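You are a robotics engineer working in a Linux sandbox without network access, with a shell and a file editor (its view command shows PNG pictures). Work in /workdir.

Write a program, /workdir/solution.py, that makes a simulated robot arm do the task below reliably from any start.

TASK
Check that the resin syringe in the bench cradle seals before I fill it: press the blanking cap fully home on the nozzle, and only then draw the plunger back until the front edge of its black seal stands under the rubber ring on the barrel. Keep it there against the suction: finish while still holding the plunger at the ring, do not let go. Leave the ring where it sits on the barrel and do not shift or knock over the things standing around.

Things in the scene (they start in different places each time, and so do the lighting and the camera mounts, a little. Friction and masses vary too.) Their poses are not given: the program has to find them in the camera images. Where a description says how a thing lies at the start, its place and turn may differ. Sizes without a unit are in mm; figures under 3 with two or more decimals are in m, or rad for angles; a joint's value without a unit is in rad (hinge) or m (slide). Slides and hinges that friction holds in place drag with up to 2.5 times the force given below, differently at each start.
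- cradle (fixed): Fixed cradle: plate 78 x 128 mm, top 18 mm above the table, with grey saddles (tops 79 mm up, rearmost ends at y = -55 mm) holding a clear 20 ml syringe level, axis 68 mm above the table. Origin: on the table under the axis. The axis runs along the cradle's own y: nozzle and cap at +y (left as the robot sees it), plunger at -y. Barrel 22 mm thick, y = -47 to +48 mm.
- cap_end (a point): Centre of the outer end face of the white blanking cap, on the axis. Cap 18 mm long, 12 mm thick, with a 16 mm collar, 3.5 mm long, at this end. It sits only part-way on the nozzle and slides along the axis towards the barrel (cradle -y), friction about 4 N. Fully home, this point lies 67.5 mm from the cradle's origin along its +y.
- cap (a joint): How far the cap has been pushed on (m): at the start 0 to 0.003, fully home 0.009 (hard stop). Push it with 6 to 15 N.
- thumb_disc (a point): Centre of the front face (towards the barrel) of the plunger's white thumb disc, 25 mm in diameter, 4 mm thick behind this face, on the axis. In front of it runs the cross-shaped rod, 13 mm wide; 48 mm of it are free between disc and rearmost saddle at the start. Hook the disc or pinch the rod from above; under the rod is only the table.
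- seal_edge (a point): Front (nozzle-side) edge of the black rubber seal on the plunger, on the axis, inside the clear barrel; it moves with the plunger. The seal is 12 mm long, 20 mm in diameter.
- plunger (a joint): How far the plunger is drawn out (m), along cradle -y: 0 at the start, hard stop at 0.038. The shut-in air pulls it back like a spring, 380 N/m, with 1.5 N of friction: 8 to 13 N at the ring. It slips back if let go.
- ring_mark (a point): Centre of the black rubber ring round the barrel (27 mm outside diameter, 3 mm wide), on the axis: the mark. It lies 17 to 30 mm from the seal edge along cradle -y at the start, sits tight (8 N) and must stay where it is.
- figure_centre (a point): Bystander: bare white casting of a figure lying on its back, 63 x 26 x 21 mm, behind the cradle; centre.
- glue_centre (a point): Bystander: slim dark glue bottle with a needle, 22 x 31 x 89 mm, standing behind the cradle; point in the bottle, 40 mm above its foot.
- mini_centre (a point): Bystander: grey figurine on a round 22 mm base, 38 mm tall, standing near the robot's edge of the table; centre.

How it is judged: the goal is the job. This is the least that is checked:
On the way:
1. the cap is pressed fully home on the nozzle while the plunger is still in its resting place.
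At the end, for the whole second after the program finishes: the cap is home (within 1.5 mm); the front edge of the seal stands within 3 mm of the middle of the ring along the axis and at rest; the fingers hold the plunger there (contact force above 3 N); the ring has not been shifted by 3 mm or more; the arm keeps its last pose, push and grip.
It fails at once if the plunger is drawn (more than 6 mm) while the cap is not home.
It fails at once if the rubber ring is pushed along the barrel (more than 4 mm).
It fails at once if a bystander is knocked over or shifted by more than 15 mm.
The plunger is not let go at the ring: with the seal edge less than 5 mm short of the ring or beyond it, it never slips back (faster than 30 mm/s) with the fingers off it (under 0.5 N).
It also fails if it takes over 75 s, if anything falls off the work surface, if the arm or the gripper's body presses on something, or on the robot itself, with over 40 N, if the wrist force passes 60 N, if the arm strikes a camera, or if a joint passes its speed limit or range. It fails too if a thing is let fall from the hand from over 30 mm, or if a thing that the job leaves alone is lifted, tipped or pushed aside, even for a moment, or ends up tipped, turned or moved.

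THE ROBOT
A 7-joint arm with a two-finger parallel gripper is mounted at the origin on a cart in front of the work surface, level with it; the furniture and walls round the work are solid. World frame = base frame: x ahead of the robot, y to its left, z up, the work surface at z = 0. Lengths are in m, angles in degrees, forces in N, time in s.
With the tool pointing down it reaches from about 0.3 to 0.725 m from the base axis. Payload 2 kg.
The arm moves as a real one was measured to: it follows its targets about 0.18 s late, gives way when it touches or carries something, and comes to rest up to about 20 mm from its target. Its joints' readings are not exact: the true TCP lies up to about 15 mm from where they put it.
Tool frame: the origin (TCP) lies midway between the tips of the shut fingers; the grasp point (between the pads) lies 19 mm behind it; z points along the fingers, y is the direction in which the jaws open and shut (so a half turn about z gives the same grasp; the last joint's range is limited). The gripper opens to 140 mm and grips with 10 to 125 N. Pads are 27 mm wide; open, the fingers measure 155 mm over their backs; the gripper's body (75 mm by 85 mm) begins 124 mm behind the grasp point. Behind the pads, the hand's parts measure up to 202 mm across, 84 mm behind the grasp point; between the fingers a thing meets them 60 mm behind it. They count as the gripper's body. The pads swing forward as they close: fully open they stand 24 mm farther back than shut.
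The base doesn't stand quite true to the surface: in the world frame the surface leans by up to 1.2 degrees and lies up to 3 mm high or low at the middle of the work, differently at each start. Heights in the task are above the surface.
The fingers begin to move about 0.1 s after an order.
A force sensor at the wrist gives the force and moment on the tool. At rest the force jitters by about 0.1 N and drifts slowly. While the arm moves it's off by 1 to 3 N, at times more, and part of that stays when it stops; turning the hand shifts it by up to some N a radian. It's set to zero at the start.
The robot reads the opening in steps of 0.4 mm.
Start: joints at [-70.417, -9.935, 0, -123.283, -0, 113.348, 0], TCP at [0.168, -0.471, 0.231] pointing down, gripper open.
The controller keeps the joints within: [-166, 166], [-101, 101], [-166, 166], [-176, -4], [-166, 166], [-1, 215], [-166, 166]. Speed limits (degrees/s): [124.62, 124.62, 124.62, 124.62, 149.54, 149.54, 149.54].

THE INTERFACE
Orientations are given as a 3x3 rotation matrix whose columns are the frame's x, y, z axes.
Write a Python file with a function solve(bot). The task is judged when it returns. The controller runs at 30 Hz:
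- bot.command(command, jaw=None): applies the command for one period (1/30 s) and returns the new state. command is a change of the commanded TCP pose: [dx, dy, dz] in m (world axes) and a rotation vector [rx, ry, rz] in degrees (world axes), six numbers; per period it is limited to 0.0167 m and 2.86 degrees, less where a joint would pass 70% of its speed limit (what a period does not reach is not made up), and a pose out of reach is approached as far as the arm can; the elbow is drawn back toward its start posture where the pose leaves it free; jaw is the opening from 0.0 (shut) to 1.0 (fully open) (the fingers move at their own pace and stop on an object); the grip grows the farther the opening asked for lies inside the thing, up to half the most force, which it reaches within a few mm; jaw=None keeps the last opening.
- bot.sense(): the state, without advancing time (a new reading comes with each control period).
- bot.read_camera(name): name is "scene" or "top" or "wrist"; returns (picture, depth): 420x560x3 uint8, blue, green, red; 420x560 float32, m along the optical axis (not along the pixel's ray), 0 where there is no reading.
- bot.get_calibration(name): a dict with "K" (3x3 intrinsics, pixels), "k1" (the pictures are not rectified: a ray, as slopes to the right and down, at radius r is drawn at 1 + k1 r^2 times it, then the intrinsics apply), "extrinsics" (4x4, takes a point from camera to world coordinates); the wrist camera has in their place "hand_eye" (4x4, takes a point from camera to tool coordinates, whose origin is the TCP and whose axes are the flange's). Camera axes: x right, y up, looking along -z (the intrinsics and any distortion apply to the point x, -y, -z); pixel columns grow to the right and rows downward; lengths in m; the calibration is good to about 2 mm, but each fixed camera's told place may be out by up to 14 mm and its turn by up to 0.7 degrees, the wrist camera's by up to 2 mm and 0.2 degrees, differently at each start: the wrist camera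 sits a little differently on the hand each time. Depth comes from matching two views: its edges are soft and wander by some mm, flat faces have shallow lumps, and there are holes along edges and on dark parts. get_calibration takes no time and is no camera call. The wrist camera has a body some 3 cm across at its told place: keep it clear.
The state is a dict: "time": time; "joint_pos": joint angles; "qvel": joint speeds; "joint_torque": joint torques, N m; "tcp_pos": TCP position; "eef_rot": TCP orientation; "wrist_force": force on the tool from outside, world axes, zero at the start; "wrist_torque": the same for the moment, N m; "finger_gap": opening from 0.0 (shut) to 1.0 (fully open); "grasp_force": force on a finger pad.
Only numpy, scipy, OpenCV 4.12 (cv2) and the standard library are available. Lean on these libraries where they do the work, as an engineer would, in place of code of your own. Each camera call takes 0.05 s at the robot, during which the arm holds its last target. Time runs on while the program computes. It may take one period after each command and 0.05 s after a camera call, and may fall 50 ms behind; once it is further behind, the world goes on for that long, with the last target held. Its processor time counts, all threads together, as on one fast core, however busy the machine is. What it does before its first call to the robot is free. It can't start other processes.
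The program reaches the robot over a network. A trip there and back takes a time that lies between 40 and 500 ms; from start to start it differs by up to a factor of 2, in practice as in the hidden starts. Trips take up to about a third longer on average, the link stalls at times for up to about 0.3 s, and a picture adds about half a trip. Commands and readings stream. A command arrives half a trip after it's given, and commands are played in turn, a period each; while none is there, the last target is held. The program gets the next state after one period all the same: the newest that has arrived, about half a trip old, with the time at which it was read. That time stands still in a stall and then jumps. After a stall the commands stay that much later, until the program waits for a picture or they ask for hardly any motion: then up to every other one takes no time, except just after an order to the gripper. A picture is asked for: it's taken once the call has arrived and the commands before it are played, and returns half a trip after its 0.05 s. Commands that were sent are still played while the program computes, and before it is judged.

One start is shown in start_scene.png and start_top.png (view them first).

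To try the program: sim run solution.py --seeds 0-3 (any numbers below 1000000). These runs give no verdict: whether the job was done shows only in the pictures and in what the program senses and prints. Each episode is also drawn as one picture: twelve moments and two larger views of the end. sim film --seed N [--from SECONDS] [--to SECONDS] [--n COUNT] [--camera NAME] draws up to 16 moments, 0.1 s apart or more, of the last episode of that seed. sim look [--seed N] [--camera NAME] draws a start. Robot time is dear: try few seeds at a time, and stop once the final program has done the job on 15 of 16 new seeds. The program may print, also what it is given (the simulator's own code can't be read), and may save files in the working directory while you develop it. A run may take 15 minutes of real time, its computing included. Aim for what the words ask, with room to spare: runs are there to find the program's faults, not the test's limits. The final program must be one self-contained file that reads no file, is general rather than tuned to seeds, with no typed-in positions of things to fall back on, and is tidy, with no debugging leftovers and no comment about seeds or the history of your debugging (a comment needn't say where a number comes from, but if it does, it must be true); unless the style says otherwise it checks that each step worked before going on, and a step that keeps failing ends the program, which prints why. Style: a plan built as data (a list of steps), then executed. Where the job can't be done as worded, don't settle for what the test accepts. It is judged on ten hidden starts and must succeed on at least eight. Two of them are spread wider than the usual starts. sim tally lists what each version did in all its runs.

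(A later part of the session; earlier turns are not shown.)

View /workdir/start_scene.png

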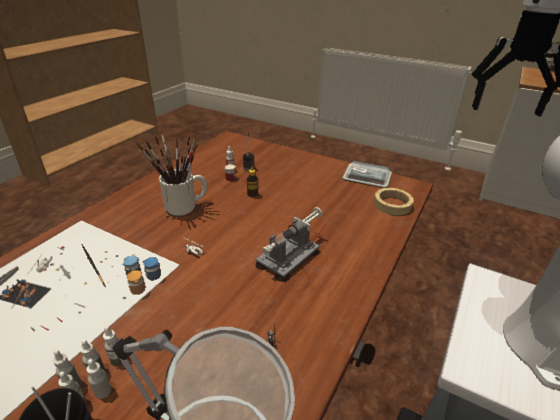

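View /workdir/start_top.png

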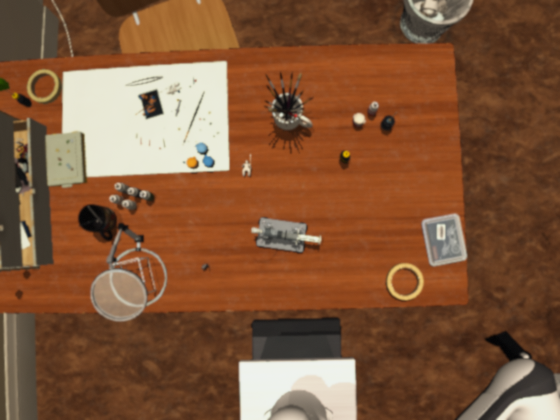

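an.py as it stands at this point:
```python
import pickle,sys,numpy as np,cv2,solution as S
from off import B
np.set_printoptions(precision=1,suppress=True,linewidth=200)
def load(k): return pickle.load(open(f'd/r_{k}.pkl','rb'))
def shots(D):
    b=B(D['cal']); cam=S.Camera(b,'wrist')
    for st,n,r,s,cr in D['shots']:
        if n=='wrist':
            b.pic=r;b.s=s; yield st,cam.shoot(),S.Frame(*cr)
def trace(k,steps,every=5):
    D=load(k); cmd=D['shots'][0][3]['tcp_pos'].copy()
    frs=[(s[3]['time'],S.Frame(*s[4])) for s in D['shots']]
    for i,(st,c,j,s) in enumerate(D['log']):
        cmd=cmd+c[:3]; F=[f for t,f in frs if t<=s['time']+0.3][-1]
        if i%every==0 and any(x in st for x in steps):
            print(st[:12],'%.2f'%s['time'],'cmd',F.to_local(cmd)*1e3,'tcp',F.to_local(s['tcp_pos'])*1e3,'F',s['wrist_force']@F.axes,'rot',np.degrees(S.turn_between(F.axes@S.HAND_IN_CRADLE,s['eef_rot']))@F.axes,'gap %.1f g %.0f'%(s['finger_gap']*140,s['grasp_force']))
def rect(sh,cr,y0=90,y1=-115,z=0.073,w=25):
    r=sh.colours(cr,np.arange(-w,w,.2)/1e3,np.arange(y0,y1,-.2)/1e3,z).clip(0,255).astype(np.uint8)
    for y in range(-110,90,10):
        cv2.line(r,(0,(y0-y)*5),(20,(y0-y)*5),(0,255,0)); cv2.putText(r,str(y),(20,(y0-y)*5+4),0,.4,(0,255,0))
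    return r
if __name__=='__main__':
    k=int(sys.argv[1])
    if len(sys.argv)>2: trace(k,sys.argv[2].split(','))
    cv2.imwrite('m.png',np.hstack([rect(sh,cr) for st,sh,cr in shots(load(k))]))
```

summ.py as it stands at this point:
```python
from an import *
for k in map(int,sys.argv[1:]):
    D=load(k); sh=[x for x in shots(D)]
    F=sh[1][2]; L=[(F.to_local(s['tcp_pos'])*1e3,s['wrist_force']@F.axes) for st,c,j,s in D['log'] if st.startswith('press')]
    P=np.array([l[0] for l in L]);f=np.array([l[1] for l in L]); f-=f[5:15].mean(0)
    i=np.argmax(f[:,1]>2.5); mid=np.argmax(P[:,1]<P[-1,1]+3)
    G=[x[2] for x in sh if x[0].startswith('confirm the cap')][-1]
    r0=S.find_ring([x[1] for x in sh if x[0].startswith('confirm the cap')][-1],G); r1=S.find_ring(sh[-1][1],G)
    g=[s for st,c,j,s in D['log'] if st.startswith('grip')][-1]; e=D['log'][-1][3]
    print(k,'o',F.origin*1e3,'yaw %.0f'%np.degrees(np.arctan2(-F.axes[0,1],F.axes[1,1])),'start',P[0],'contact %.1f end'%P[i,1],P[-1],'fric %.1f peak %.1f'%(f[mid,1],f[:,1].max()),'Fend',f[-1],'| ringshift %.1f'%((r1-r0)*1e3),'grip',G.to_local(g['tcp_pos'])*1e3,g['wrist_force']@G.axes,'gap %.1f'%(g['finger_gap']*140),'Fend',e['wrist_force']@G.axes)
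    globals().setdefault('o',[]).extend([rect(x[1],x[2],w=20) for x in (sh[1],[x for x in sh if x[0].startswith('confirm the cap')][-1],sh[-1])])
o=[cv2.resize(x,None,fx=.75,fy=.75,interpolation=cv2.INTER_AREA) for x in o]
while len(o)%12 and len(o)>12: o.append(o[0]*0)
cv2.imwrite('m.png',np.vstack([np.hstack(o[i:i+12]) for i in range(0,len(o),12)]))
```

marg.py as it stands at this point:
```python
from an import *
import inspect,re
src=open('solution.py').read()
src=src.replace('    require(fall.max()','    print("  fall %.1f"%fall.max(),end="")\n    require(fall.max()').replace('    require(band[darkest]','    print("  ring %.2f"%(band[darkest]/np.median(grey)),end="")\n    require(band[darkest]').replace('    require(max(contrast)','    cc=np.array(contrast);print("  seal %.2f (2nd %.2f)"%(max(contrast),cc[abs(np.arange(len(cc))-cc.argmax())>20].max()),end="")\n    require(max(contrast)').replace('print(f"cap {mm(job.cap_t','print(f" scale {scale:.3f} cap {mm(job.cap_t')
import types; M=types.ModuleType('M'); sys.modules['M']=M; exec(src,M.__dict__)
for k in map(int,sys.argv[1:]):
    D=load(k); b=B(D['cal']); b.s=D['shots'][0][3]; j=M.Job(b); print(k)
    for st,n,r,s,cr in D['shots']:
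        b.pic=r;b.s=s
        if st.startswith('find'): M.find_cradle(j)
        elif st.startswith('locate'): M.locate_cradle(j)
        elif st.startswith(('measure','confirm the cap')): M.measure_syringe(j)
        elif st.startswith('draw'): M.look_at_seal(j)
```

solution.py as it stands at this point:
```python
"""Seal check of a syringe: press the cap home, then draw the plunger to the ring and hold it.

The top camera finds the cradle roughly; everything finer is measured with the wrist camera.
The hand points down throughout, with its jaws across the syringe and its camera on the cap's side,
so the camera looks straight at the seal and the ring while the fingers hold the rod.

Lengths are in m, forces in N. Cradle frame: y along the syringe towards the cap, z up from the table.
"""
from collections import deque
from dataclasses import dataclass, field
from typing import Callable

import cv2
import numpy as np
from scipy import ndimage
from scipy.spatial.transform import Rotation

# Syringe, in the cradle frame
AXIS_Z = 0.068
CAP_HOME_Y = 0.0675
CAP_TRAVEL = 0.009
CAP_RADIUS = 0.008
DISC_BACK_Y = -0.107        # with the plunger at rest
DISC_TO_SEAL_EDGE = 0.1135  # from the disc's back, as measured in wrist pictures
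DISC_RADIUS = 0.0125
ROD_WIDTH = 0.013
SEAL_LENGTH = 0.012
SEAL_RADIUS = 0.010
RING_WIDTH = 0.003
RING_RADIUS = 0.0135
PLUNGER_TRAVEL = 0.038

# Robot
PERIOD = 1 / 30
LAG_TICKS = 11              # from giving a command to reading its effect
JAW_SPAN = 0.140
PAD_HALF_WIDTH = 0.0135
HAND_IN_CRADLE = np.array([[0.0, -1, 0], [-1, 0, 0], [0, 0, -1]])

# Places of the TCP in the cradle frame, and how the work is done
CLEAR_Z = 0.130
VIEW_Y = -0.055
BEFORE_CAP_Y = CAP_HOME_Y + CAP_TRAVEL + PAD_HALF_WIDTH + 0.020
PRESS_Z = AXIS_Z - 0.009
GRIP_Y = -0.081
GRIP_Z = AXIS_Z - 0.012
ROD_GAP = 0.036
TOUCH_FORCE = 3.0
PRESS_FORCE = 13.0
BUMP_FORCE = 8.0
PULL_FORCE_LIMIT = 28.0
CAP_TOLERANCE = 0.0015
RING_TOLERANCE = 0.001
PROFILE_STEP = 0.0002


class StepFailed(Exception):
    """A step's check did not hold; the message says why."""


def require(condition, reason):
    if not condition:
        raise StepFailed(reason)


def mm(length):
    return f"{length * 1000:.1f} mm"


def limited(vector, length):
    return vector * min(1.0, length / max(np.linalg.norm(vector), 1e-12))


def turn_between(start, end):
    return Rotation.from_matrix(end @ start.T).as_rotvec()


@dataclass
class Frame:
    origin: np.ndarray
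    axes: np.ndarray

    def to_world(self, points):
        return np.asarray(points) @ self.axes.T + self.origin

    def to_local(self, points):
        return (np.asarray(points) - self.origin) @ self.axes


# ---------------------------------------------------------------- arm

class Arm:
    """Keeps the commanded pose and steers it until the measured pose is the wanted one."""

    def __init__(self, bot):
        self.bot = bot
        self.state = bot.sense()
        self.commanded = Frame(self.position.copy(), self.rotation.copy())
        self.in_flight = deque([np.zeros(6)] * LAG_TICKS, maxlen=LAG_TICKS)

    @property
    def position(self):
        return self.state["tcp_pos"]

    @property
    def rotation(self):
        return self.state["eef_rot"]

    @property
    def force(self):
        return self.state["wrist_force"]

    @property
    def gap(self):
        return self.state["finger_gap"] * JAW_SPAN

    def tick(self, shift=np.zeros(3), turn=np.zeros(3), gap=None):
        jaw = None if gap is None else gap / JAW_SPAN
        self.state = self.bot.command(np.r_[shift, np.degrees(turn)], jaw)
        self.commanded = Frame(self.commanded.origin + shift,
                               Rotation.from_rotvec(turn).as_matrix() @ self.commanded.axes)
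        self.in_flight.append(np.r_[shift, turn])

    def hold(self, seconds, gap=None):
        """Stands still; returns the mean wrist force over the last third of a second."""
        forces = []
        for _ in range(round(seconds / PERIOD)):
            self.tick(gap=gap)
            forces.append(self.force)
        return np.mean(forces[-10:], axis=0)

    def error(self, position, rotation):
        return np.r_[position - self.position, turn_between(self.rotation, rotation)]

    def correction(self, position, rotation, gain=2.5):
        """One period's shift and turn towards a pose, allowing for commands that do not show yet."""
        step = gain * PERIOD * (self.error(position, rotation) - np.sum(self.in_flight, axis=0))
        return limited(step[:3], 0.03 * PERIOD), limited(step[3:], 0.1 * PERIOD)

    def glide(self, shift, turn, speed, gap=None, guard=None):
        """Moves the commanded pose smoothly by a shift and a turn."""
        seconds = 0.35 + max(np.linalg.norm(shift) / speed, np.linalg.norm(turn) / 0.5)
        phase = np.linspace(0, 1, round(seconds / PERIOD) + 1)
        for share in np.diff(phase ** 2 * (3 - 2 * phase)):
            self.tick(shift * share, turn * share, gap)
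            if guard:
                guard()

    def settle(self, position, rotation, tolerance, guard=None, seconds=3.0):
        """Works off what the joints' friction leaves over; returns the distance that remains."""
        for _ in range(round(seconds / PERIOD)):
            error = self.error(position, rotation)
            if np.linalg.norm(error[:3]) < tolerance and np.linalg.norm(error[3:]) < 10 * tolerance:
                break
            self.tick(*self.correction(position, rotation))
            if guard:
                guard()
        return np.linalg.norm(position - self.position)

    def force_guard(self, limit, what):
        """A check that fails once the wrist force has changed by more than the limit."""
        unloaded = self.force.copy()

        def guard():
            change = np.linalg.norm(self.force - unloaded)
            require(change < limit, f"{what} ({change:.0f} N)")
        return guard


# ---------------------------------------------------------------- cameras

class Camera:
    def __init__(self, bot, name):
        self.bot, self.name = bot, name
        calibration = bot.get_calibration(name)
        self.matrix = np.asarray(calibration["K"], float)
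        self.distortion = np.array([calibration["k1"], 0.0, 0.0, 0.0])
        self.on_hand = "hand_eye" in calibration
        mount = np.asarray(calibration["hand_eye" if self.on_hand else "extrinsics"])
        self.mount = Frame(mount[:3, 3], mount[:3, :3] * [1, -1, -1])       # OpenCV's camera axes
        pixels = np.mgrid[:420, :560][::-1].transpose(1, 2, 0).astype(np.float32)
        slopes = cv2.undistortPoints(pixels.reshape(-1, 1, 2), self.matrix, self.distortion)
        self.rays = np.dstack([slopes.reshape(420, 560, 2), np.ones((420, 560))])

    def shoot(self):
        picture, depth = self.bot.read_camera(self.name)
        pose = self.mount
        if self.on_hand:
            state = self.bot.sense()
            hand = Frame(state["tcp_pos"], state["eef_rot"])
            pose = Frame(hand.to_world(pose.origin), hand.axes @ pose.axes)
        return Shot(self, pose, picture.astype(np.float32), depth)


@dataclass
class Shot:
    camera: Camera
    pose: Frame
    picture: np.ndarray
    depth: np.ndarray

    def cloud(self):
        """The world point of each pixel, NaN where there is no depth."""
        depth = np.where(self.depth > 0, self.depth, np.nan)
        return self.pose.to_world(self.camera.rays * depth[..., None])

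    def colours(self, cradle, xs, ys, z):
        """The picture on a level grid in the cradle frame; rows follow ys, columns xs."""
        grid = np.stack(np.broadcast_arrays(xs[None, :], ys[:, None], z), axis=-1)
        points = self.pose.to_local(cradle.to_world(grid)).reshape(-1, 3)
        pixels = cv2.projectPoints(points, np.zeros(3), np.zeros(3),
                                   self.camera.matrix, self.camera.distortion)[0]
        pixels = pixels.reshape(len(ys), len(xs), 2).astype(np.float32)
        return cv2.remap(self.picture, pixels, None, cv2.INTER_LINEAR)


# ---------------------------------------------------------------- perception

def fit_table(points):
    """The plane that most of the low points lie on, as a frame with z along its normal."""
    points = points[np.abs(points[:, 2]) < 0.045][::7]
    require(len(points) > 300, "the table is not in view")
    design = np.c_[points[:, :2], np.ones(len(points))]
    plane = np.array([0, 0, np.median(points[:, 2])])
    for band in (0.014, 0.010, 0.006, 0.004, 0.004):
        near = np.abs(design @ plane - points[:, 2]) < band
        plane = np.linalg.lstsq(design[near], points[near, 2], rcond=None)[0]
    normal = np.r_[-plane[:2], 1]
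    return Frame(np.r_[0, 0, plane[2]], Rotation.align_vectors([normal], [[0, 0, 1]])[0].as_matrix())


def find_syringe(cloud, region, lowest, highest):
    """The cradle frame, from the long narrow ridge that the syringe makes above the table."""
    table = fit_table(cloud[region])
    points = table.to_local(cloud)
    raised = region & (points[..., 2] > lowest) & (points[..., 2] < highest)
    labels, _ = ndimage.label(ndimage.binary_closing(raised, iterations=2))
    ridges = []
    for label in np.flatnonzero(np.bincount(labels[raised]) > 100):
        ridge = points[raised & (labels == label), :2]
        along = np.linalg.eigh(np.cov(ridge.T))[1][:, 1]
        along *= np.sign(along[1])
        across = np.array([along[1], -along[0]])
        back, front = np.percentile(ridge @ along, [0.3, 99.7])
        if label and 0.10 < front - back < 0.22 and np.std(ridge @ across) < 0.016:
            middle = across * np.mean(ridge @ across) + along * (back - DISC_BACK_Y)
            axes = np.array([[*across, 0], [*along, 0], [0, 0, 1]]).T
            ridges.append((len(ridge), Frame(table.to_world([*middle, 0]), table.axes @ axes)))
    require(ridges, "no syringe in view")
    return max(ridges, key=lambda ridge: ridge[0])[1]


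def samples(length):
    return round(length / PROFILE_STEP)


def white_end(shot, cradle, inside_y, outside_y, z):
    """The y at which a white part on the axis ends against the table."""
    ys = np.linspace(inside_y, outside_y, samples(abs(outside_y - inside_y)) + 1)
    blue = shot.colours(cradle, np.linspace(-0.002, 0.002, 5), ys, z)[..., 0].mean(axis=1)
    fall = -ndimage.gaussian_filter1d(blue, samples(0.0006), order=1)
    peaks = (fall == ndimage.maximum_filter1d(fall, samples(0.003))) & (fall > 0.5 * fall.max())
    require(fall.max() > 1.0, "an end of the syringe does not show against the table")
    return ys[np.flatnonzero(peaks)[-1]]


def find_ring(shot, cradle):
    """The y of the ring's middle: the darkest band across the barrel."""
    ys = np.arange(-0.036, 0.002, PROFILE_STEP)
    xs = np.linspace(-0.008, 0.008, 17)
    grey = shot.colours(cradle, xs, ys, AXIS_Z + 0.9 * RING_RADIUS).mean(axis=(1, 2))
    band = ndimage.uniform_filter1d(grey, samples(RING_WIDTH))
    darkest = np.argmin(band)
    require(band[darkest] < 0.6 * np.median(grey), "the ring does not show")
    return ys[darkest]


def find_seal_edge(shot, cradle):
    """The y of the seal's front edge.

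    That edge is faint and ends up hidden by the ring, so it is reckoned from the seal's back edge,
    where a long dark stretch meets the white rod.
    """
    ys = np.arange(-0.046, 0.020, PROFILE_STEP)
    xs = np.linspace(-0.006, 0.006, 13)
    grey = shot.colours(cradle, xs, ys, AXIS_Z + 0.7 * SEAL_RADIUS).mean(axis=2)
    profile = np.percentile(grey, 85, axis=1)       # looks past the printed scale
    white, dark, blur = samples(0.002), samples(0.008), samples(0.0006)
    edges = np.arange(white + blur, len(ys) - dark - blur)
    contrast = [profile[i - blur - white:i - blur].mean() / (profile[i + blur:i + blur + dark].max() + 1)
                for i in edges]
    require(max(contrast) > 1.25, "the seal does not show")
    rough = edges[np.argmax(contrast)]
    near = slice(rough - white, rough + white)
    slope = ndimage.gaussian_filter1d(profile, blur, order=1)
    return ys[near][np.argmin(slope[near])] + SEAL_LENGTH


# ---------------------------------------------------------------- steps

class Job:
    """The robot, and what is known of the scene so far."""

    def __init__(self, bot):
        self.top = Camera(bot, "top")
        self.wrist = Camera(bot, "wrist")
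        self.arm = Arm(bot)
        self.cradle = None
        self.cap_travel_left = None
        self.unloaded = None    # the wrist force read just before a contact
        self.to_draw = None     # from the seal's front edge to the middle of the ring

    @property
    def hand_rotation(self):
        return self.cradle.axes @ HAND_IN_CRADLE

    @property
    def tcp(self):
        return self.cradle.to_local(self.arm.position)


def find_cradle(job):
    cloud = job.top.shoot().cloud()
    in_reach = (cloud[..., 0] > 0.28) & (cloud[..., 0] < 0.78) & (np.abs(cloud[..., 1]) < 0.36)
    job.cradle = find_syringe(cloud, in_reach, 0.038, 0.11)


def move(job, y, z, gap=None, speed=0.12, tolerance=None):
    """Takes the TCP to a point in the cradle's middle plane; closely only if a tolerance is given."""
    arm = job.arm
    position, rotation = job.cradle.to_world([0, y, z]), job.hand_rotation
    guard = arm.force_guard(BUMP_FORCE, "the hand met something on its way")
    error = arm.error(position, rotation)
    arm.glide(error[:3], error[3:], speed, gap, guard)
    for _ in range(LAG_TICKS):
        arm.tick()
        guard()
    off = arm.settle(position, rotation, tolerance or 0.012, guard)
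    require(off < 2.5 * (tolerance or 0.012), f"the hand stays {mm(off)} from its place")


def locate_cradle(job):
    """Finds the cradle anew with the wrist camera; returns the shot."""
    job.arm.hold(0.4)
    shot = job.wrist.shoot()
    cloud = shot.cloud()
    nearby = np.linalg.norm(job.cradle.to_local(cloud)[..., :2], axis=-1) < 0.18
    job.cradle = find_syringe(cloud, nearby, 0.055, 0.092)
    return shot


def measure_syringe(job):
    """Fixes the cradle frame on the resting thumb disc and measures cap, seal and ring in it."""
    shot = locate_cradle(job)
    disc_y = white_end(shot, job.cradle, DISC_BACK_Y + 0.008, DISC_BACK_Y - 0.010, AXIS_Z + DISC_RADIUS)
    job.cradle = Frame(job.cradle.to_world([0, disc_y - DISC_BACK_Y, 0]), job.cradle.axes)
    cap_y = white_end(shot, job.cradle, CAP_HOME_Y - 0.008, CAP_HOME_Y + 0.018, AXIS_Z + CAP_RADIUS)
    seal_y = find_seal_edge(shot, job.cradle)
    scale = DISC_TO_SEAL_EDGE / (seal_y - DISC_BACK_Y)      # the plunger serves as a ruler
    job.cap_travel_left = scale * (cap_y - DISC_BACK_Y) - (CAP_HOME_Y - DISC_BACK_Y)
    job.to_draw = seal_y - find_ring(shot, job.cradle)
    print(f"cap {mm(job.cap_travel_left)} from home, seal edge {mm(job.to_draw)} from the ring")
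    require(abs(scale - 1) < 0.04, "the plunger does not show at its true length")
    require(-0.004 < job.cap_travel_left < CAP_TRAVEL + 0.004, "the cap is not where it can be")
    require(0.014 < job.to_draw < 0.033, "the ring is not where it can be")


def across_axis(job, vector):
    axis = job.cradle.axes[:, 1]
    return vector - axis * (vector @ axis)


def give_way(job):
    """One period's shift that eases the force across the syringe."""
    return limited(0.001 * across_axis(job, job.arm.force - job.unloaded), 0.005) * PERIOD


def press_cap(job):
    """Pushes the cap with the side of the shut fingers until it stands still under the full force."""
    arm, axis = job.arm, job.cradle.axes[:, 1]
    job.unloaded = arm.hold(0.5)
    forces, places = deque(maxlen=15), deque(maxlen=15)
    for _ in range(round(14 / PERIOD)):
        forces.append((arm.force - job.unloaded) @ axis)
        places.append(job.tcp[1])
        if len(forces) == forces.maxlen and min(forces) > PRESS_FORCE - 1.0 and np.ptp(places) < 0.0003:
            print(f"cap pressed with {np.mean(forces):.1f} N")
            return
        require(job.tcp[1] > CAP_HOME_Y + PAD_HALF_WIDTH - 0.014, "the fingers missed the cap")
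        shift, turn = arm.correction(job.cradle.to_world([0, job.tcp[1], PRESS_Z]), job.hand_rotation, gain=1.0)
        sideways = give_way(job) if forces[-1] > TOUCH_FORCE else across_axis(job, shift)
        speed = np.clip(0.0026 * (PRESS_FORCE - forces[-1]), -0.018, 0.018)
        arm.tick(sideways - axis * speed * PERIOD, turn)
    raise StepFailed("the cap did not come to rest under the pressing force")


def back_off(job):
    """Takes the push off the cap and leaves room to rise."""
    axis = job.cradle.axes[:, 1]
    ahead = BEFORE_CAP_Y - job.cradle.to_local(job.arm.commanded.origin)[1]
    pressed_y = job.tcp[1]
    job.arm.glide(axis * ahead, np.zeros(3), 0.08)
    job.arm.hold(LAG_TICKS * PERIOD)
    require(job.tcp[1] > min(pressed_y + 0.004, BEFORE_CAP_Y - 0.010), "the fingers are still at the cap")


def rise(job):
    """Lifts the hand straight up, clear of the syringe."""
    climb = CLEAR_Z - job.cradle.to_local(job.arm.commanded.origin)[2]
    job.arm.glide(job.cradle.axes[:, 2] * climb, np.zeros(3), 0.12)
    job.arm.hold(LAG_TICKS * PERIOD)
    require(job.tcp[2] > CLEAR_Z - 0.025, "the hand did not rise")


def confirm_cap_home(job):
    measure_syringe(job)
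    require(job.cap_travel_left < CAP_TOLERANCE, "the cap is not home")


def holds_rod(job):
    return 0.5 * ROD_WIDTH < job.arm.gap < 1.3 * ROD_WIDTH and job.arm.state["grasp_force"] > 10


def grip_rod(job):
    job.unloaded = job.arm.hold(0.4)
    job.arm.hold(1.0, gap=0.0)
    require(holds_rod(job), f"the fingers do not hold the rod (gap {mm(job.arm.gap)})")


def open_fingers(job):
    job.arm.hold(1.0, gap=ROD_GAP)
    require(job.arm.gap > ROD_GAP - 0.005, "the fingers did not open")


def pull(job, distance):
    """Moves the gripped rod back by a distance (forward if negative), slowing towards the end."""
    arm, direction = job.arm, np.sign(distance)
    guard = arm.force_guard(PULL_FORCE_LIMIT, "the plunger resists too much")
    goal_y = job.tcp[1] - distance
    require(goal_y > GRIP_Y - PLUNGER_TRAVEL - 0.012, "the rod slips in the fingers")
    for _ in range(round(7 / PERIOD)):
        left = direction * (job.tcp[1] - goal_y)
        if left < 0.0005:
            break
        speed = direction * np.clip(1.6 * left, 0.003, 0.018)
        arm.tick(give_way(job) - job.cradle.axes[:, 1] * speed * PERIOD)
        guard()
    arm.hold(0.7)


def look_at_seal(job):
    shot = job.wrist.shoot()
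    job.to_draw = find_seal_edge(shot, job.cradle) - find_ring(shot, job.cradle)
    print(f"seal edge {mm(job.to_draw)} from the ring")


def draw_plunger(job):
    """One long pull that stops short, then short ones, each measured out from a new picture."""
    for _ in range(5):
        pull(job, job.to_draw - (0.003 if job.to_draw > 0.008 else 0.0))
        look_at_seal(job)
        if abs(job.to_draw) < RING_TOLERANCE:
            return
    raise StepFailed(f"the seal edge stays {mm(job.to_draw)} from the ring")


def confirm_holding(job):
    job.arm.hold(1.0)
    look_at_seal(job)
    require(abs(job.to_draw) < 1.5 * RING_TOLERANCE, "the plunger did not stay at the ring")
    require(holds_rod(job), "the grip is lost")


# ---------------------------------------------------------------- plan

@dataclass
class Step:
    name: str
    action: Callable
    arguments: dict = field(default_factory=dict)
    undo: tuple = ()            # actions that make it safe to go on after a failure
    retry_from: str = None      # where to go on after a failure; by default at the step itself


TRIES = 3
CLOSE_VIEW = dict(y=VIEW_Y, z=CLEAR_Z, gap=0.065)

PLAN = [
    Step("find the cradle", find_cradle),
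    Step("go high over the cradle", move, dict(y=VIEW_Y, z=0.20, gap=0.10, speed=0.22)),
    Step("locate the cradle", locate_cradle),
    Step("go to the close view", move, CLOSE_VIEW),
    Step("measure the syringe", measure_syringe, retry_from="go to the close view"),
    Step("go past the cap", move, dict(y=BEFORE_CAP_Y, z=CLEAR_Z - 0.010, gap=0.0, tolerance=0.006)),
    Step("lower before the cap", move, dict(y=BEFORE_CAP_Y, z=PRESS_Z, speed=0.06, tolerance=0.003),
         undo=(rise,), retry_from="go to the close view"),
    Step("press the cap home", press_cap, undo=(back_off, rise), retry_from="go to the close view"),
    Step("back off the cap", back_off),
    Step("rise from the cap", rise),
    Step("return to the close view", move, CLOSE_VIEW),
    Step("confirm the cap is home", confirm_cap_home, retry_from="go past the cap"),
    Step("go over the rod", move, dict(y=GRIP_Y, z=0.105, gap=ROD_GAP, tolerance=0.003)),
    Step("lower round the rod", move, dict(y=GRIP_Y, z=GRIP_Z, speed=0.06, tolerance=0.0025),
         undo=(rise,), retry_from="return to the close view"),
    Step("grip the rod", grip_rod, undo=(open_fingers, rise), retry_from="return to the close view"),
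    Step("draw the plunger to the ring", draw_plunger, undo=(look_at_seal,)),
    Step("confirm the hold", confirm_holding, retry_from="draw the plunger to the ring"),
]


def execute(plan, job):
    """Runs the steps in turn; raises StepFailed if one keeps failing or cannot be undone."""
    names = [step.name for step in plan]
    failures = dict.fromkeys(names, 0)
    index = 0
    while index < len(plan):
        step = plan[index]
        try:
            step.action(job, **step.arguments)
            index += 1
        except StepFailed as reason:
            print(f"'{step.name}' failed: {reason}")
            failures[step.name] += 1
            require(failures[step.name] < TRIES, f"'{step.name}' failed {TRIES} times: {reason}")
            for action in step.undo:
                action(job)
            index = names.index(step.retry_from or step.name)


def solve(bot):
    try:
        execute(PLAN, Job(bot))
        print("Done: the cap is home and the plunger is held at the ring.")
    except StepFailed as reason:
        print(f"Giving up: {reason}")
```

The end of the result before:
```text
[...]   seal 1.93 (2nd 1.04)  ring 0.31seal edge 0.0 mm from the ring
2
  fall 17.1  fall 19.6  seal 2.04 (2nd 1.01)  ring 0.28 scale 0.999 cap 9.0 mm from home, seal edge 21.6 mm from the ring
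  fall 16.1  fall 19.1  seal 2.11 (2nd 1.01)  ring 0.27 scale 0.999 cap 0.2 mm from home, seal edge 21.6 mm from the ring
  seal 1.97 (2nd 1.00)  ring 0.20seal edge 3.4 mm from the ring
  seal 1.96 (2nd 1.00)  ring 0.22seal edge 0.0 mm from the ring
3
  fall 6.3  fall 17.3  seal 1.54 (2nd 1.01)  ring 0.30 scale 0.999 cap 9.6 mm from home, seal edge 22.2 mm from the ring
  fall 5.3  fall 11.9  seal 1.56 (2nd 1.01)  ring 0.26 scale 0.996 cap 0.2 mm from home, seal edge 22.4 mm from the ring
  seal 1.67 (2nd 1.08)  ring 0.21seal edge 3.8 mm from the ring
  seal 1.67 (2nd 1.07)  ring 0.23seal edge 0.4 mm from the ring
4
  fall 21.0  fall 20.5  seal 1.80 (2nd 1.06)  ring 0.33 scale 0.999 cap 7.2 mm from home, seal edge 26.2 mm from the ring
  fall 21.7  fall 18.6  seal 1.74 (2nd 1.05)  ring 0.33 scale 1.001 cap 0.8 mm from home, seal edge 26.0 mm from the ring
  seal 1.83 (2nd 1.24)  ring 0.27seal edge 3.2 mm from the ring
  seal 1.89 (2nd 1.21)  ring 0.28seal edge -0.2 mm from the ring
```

```bash
cd /workdir; cat > t.py <<'E'
from an import *
for k in range(5):
    D=load(k); b=B(D['cal']); b.s=D['shots'][0][3]; j=S.Job(b)
    for st,n,r,s,cr in D['shots']:
        b.pic=r;b.s=s
        if st.startswith('find'): S.find_cradle(j); top=j.cradle
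        elif st.startswith('locate'): S.locate_cradle(j); print(k,'top err',j.cradle.to_local(top.origin)*1e3, np.degrees(S.turn_between(top.axes,j.cradle.axes)))
        elif st.startswith(('measure','confirm the cap')):
            sh=S.locate_cradle(j); c=j.cradle
            P=c.to_local(sh.cloud()); m=(abs(P[...,0])<0.004)&(P[...,2]>0.055)&(P[...,2]<0.092)&(abs(P[...,1])<0.13); y=np.sort(P[m][:,1])
            d=S.white_end(sh,c,-0.099,-0.117,0.0805); e=S.white_end(sh,c,0.0595,0.0855,0.076)
            print('   disc %.1f depth %.1f  cap %.1f depth diff %.1f'%(d*1e3,(y[5]-d)*1e3,e*1e3,(y[-6]-e)*1e3))
D=load(0); sh=[x for x in shots(D)][1]
b=B(D['cal']); b.pic=D['shots'][0][2]; P=S.Camera(b,'top').shoot().cloud(); print(P[160,220]*1e3,P[162,150]*1e3,P[152,186]*1e3,P[152,202]*1e3,P[108,280]*1e3)
m=(P[...,0]>0.6)&(P[...,0]<0.95)&(abs(P[...,1])<0.2)&(P[...,2]>0.1); print(P[m].min(0)*1e3,P[m].max(0)*1e3)
E
python3 t.py
```

```text
0 top err [-7.1 39.4 -6.2] [-1.9 -0.9 -0.5]
   disc -106.8 depth -0.0  cap 78.3 depth diff 2.5
   disc -105.8 depth -2.9  cap 71.5 depth diff 1.2
1 top err [-21.   14.2 -13.9] [-1.6 -0.9 -0.5]
   disc -103.2 depth -3.3  cap 79.1 depth diff 1.1
   disc -104.2 depth -2.2  cap 70.7 depth diff 1.6
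2 top err [-12.   18.5 -14.7] [-1.2 -1.  -0.6]
   disc -105.0 depth -1.6  cap 78.7 depth diff 1.1
   disc -105.0 depth -2.9  cap 69.9 depth diff 0.8
3 top err [-0.5 46.5 -1.4] [-1.3 -0.5  3.4]
   disc -101.6 depth -7.0  cap 82.7 depth diff 0.3
   disc -102.6 depth -6.3  cap 72.9 depth diff -0.3
4 top err [-0.7 21.2  2. ] [-1.6 -0.6  2.2]
   disc -103.8 depth -4.5  cap 78.1 depth diff 1.5
   disc -103.8 depth -2.7  cap 71.3 depth diff 0.1
[673.  200.6  -8.2] [671.4 397.6  -4.7] [691.9 288.   33.4] [691.7 245.2  27.4] [nan nan nan]
[802.7  52.9 103.2] [812.8  65.3 126. ]
```

```bash
cd /workdir; python3 - <<'E'
s=open('solution.py').read()
def rep(a,b):
    global s
    assert s.count(a)==1,a
    s=s.replace(a,b)
a=s.index("def white_end"); b=s.index("def find_ring")
s=s[:a]+'''def white_end(shot, cradle, inside_y, outside_y, z):
    """The y at which a white part on the axis ends against the wood; None if there is no wood behind it.

    The hue, which shadows leave alone, finds the edge; the brightness then places it finely.
    """
    ys = np.linspace(inside_y, outside_y, samples(abs(outside_y - inside_y)) + 1)
    blue, _, red = shot.colours(cradle, np.linspace(-0.002, 0.002, 5), ys, z).mean(axis=1).T
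    whiteness = blue / (red + 1)
    wood = whiteness < 0.7 * np.median(whiteness[:samples(0.003)])
    if not wood.any():
        return None
    near = np.abs(ys - ys[np.argmax(wood)]) < 0.0015
    slope = ndimage.gaussian_filter1d(blue, samples(0.0006), order=1)
    return ys[near][np.argmin(slope[near])]


def find_disc_back(shot, cradle):
    y = white_end(shot, cradle, DISC_BACK_Y + 0.022, DISC_BACK_Y - 0.014, AXIS_Z + DISC_RADIUS)
    require(y is not None, "the thumb disc does not show against the table")
    return y


def find_cap_end(shot, cradle):
    """The y of the cap's end: from the colours, or from the coarser depth if clutter lies behind it."""
    x, y, z = cradle.to_local(shot.cloud()).reshape(-1, 3).T
    on_cap = (np.abs(x) < 0.004) & (np.abs(y - CAP_HOME_Y) < 0.02) & (np.abs(z - AXIS_Z) < 0.015)
    require(on_cap.sum() > 30, "the cap does not show")
    outline_y = np.percentile(y[on_cap], 97) - DEPTH_SWELL
    colour_y = white_end(shot, cradle, CAP_HOME_Y - 0.010, CAP_HOME_Y + 0.018, AXIS_Z + CAP_RADIUS)
    return outline_y if colour_y is None or colour_y > outline_y + 0.003 else colour_y


'''+s[b:]
rep('''    disc_y = white_end(shot, job.cradle, DISC_BACK_Y + 0.008, DISC_BACK_Y - 0.010, AXIS_Z + DISC_RADIUS)
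''','''    disc_y = find_disc_back(shot, job.cradle)
''')
rep("cap_y = white_end(shot, job.cradle, CAP_HOME_Y - 0.008, CAP_HOME_Y + 0.018, AXIS_Z + CAP_RADIUS)","cap_y = find_cap_end(shot, job.cradle)")
rep("CAP_TOLERANCE = 0.0015","CAP_TOLERANCE = 0.002")
rep("PROFILE_STEP = 0.0002\n","\n# Pictures\nPROFILE_STEP = 0.0002\nDEPTH_SWELL = 0.001         # how far an outline in depth stands out beyond the thing\n")
open('solution.py','w').write(s)
s=open('marg.py').read()
s=s.replace('''src.replace('    require(fall.max()','    print("  fall %.1f"%fall.max(),end="")\\n    require(fall.max()')''','''src.replace('    if not wood.any','    print("  hue %.2f"%(whiteness[-10:].mean()/whiteness[:15].mean()),end="")\\n    if not wood.any').replace('    return outline_y if','    print("  outl %.1f"%((outline_y-colour_y)*1e3),end="")\\n    return outline_y if')''')
open('marg.py','w').write(s)
E
python3 marg.py 0 1 2 3 4 | grep hue; cat solution.py wrap.py > dev.py; sim run dev.py --seeds 10-15 | grep -v drawn; python3 summ.py 5 6 7 8 9 10
```

View /workdir/m.png

```text
  hue 0.35  hue 0.38  outl 0.0  seal 1.69 (2nd 1.05)  ring 0.35 scale 0.987 cap 8.2 mm from home, seal edge 22.6 mm from the ring
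  hue 0.35  hue 0.37  outl -0.4  seal 1.69 (2nd 1.09)  ring 0.35 scale 0.985 cap 0.2 mm from home, seal edge 22.6 mm from the ring
  hue 0.42  hue 0.38  outl -1.2  seal 1.92 (2nd 1.01)  ring 0.38 scale 0.999 cap 7.6 mm from home, seal edge 21.6 mm from the ring
  hue 0.42  hue 0.37  outl -0.5  seal 1.92 (2nd 1.01)  ring 0.39 scale 0.999 cap 0.2 mm from home, seal edge 21.6 mm from the ring
  hue 0.36  hue 0.35  outl -0.6  seal 2.04 (2nd 1.01)  ring 0.28 scale 0.999 cap 9.0 mm from home, seal edge 21.6 mm from the ring
  hue 0.35  hue 0.34  outl -1.3  seal 2.11 (2nd 1.01)  ring 0.27 scale 0.999 cap 0.2 mm from home, seal edge 21.6 mm from the ring
  hue 0.50  hue 0.44  outl -2.2  seal 1.54 (2nd 1.01)  ring 0.30 scale 0.999 cap 9.6 mm from home, seal edge 22.2 mm from the ring
  hue 0.47  hue 0.44  outl -1.9  seal 1.56 (2nd 1.01)  ring 0.26 scale 0.996 cap 0.2 mm from home, seal edge 22.4 mm from the ring
  hue 0.35  hue 0.35  outl -1.0  seal 1.80 (2nd 1.06)  ring 0.33 scale 0.999 cap 7.2 mm from home, seal edge 26.2 mm from the ring
  hue 0.35  hue 0.35  outl -1.8  seal 1.74 (2nd 1.05)  ring 0.33 scale 1.001 cap 0.8 mm from home, seal edge 26.0 mm from the ring
seed 10: ran (42.95 s, 0.22 s of it while the program computed)
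  peaks (forces smoothed over 0.04 s; joint_speed as a share of its limit): {'wrist_N': 13.14, 'joint_speed': 0.33}
  printed:
    cap 4.2 mm from home, seal edge 19.0 mm from the ring
    cap pressed with 12.6 N
    cap 0.4 mm from home, seal edge 18.6 mm from the ring
    seal edge 3.4 mm from the ring
    seal edge 0.8 mm from the ring
    seal edge 0.8 mm from the ring
    Done: the cap is home and the plunger is held at the ring.
    log 7 [0.0, 0.3, 3.9, 4.7, 5.9, 6.9, 9.1, 13.4, 21.3, 22.9, 24.2, 26.3, 27.2, 28.3, 31.5, 32.9, 40.2]
seed 11: ran (41.89 s, 0.31 s of it while the program computed)
  peaks (forces smoothed over 0.04 s; joint_speed as a share of its limit): {'wrist_N': 12.68, 'joint_speed': 0.35}
  printed:
    cap 8.8 mm from home, seal edge 28.6 mm from the ring
    cap pressed with 12.1 N
    cap 0.4 mm from home, seal edge 28.6 mm from the ring
    seal edge 3.6 mm from the ring
    seal edge 0.2 mm from the ring
    seal edge 0.2 mm from the ring
    Done: the cap is home and the plunger is held at the ring.
    log 6 [0.0, 0.3, 3.4, 4.3, 5.5, 6.3, 8.4, 12.2, 18.7, 20.1, 21.4, 23.5, 24.3, 26.4, 30.1, 31.5, 39.0]
seed 12: ran (41.52 s, 0.28 s of it while the program computed)
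  peaks (forces smoothed over 0.04 s; joint_speed as a share of its limit): {'wrist_N': 13.54, 'joint_speed': 0.33}
  printed:
    cap 8.2 mm from home, seal edge 20.0 mm from the ring
    cap pressed with 12.3 N
    cap 0.4 mm from home, seal edge 19.8 mm from the ring
    seal edge 3.8 mm from the ring
    seal edge -0.4 mm from the ring
    seal edge -0.4 mm from the ring
    Done: the cap is home and the plunger is held at the ring.
    log 8 [0.0, 0.4, 4.0, 5.1, 6.3, 7.2, 9.3, 12.6, 20.6, 22.1, 23.4, 25.6, 26.3, 27.7, 30.1, 31.4, 38.7]
seed 13: ran (41.76 s, 0.58 s of it while the program computed)
  peaks (forces smoothed over 0.04 s; joint_speed as a share of its limit): {'wrist_N': 12.57, 'joint_speed': 0.31}
  printed:
    cap 9.3 mm from home, seal edge 29.0 mm from the ring
    cap pressed with 12.2 N
    cap 0.5 mm from home, seal edge 28.8 mm from the ring
    seal edge 4.2 mm from the ring
    seal edge 0.2 mm from the ring
    seal edge 0.2 mm from the ring
    Done: the cap is home and the plunger is held at the ring.
    log 5 [0.0, 0.4, 3.9, 4.6, 5.9, 6.8, 8.9, 12.8, 17.7, 19.1, 20.4, 22.6, 23.5, 25.8, 29.5, 30.9, 39.0]
seed 14: ran (43.83 s, 0.17 s of it while the program computed)
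  peaks (forces smoothed over 0.04 s; joint_speed as a share of its limit): {'wrist_N': 13.34, 'joint_speed': 0.26}
  printed:
    cap 7.5 mm from home, seal edge 24.2 mm from the ring
    cap pressed with 12.3 N
    cap 0.3 mm from home, seal edge 24.0 mm from the ring
    seal edge 3.6 mm from the ring
    seal edge 0.4 mm from the ring
    seal edge 0.4 mm from the ring
    Done: the cap is home and the plunger is held at the ring.
    log 10 [0.0, 0.3, 4.1, 5.0, 6.2, 7.0, 9.4, 12.5, 19.7, 21.3, 22.6, 24.7, 25.5, 27.6, 31.6, 33.0, 41.0]
seed 15: ran (40.32 s, 0.25 s of it while the program computed)
  peaks (forces smoothed over 0.04 s; joint_speed as a share of its limit): {'wrist_N': 13.47, 'joint_speed': 0.34}
  printed:
    cap 7.6 mm from home, seal edge 18.8 mm from the ring
    cap pressed with 12.4 N
    cap 0.1 mm from home, seal edge 19.0 mm from the ring
    seal edge 3.4 mm from the ring
    seal edge 0.4 mm from the ring
    seal edge 0.4 mm from the ring
    Done: the cap is home and the plunger is held at the ring.
    log 9 [0.0, 0.2, 4.0, 4.8, 6.0, 6.9, 9.1, 11.7, 19.0, 20.6, 21.9, 24.0, 24.7, 25.9, 28.9, 30.3, 37.6]
6 run
5 o [522.   61.5   2.8] yaw -9 start [  2.1 108.6  57.7] contact 96.2 end [-0.3 87.  58.9] fric 5.7 peak 12.4 Fend [-0.4 12.2 -1.3] | ringshift 0.8 grip [ -2.6 -80.8  56.2] [ 0.2 -0.1 -0.2] gap 10.0 Fend [ 0.4 13.  -0.5]
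6 o [470.7  24.9   0.3] yaw -19 start [  2.  109.7  56.9] contact 96.8 end [ 0.9 87.7 58.6] fric 8.1 peak 12.2 Fend [-0.7 12.1 -0.8] | ringshift 0.4 grip [ -2.7 -81.1  55.5] [-0.8 -0.2  0.8] gap 9.6 Fend [-0.7 12.5  0.2]
7 o [677.8 -85.1   1.1] yaw -14 start [  1.8 110.7  57. ] contact 95.2 end [-0.3 86.9 58.9] fric 6.0 peak 13.0 Fend [-0.5 13.  -0.2] | ringshift 1.0 grip [  0.6 -79.8  55.8] [-4.  -0.3  3.2] gap 10.0 Fend [ 0.3  8.3 -1.2]
8 o [608.6  37.9   3.9] yaw -13 start [  2.6 111.2  58.3] contact 95.5 end [ 2.2 86.9 55.8] fric 6.3 peak 12.7 Fend [ 0.  12.7 -1.3] | ringshift 1.2 grip [ -1.  -79.8  56.6] [-2.6 -0.8  3.5] gap 9.6 Fend [-0.6  9.3 -0. ]
9 o [664.3  35.4   2. ] yaw -18 start [ -0.6 108.5  61.2] contact 93.7 end [ 4.4 85.8 54.6] fric 9.3 peak 12.6 Fend [ 1.4 12.6 -0.4] | ringshift 1.0 grip [  0.7 -79.5  55.7] [-3.3 -1.2  3.5] gap 9.6 Fend [-0.3  8.6  0.1]
10 o [678.3  -6.    2.8] yaw 14 start [ -2.3 110.4  58.5] contact 95.4 end [ 2.3 87.4 58.6] fric 8.1 peak 12.8 Fend [-0.3 12.8  0.4] | ringshift 0.8 grip [ -0.7 -80.6  56.3] [ 0.9 -0.4 -1.1] gap 9.6 Fend [-0.2 10.5  0. ]
```

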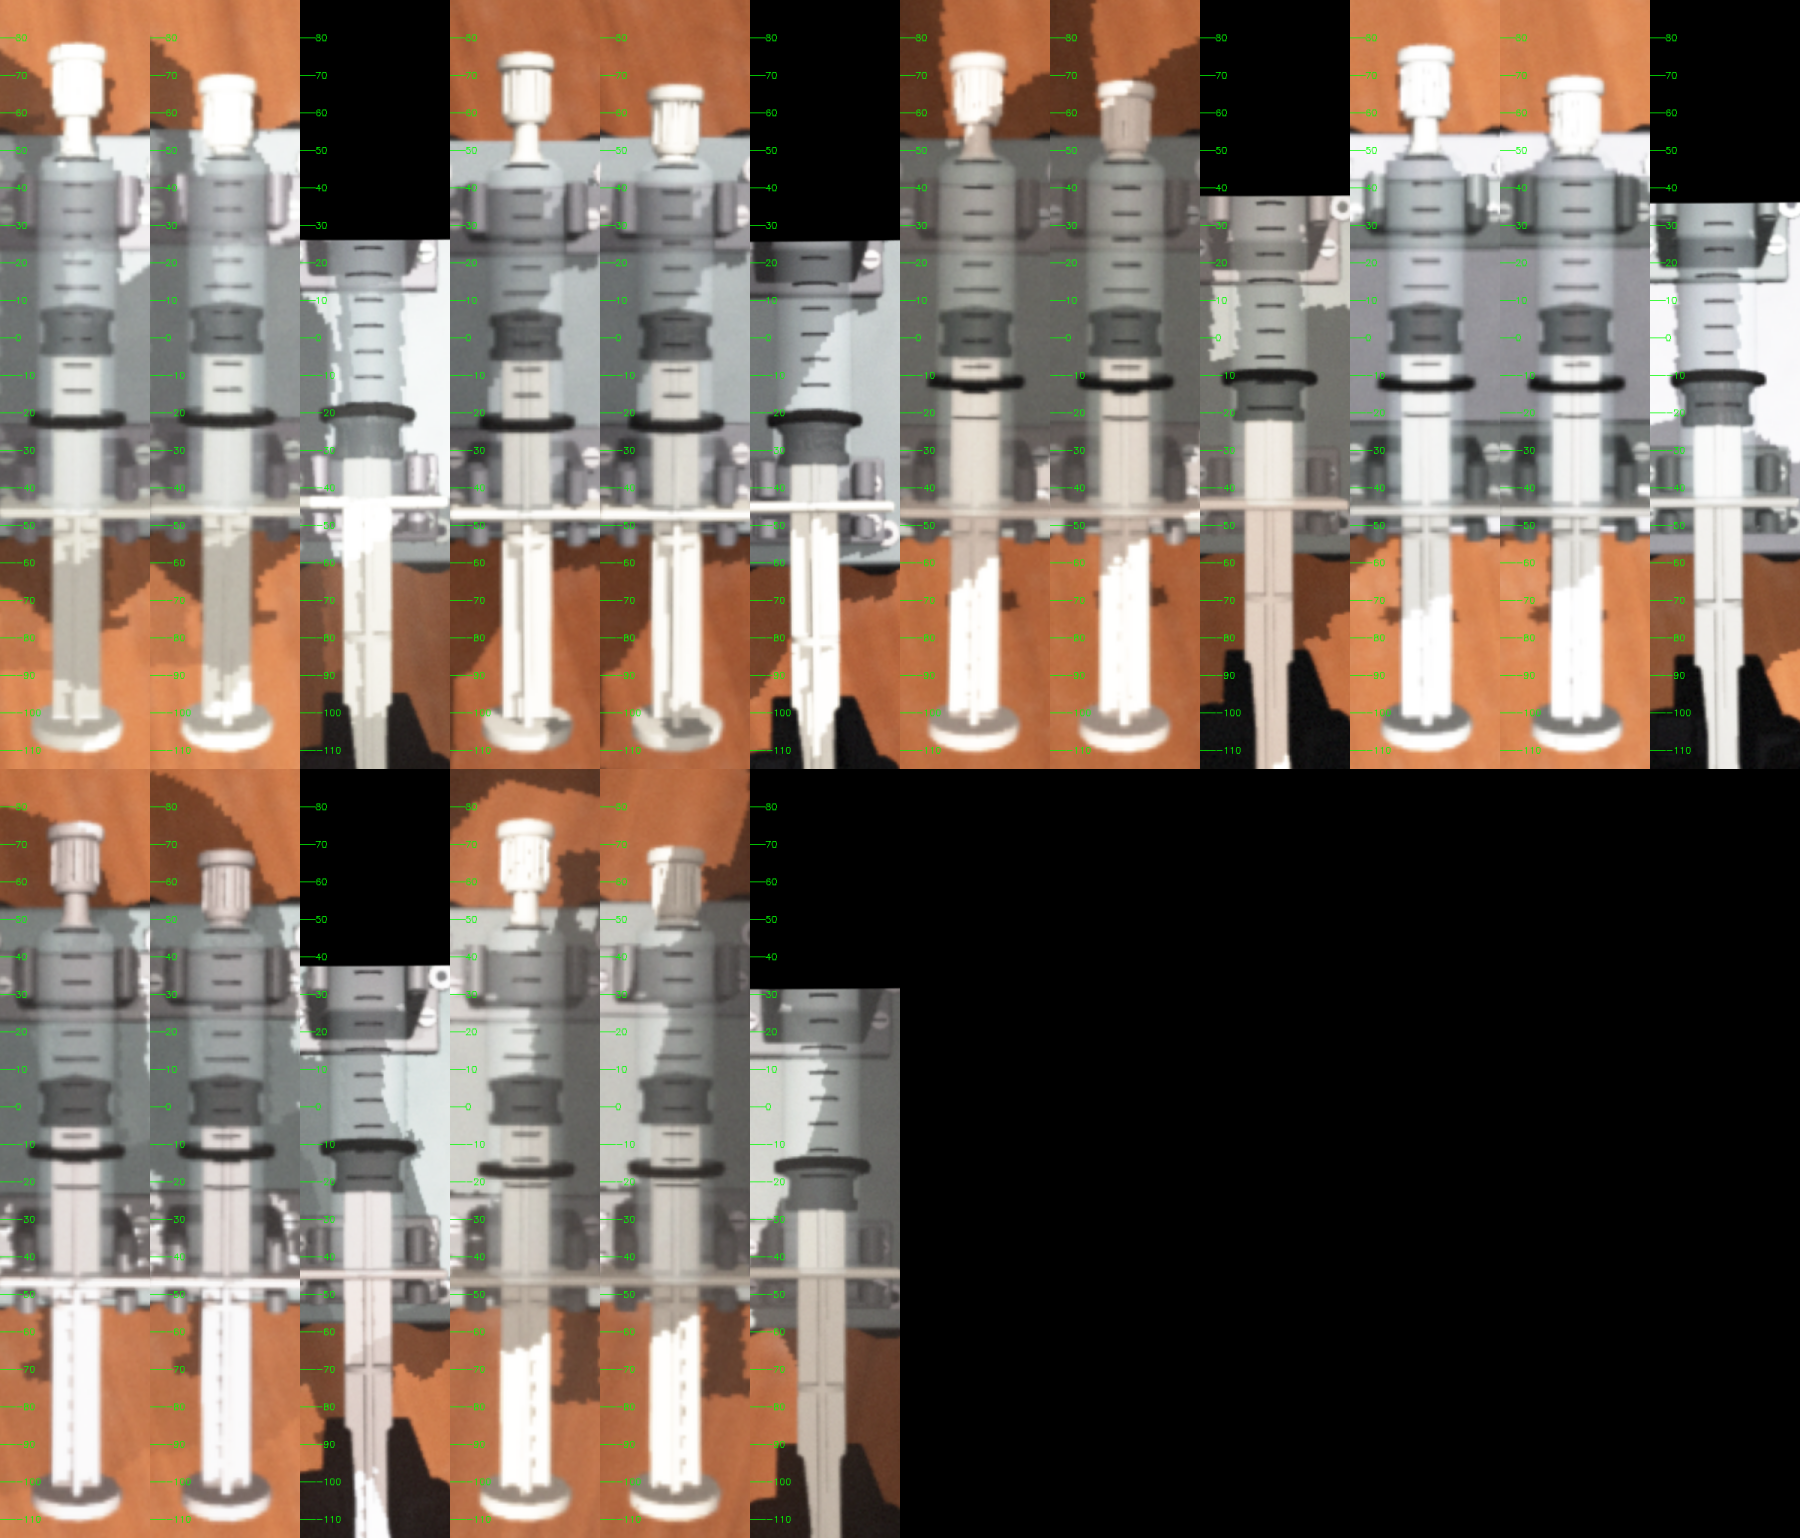

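```bash
cd /workdir; sim film --seed 14 --from 2.5 --to 32 --n 12 --camera scene; cat > t.py <<'E'
from an import *
o=[]
for k in (7,9,10):
    D=load(k); sh=list(shots(D)); F=sh[1][2]
    o.append(np.hstack([D['shots'][0][2][0],sh[0][1].picture.astype(np.uint8),sh[1][1].picture.astype(np.uint8)]))
    P=F.to_local(sh[0][1].cloud()).reshape(-1,3); 
    C=sh[0][1].pose.to_local(sh[0][1].cloud()).reshape(-1,3)
    for z0 in (0.03,0.06,0.1,0.14,0.17):
        m=(P[:,2]>z0)&(P[:,2]<0.2)&(P[:,0]>0.03)&(abs(P[:,1])<0.16)&(C[:,2]>0.24)
        if m.sum()>5: i=np.argsort(P[m][:,0])[3]; print(k,z0,m.sum(),P[m][i]*1e3)
    J=np.array([s['joint_pos'] for *_,s in D['log']]); print(J.min(0),J.max(0))
cv2.imwrite('m.png',np.vstack(o))
E
python3 t.py; ls -t pics | head -1
```

View /workdir/m.png

```text
picture: /workdir/pics/part_0_14.png
7 0.03 10070 [ 51.8 -72.5 176.3]
7 0.06 7183 [ 51.8 -72.5 176.3]
7 0.1 2125 [ 51.8 -72.5 176.3]
7 0.14 289 [ 51.8 -72.5 176.3]
7 0.17 15 [ 53.3 -74.4 178.7]
[ -70.4  -11.3   -3.7 -126.4   -5.6  109.3   -0. ] [  4.3  35.8  21.5 -82.1   1.8 125.8 108.3]
9 0.03 9554 [ 51.7 -47.5 181.2]
9 0.06 7815 [ 51.7 -47.5 181.2]
9 0.1 3299 [ 51.7 -47.5 181.2]
9 0.14 960 [ 51.7 -47.5 181.2]
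9 0.17 86 [ 51.7 -47.5 181.2]
[ -70.4  -16.7   -3.7 -131.2   -5.1  110.5   -0. ] [ 12.8  37.5  27.7 -77.2   5.3 131.9 121.6]
10 0.03 9872 [  48.8 -150.6   31.8]
10 0.06 8148 [  52.7 -156.3   60.6]
10 0.1 4002 [ 56.4 -40.4 183.9]
10 0.14 1167 [ 56.4 -40.4 183.9]
10 0.17 111 [ 56.4 -40.4 183.9]
[ -70.4  -14.4   -4.1 -129.2   -7.8  109.9   -0. ] [ 12.   34.5  24.1 -86.1   3.3 129.9  88.9]
part_0_14.png
```

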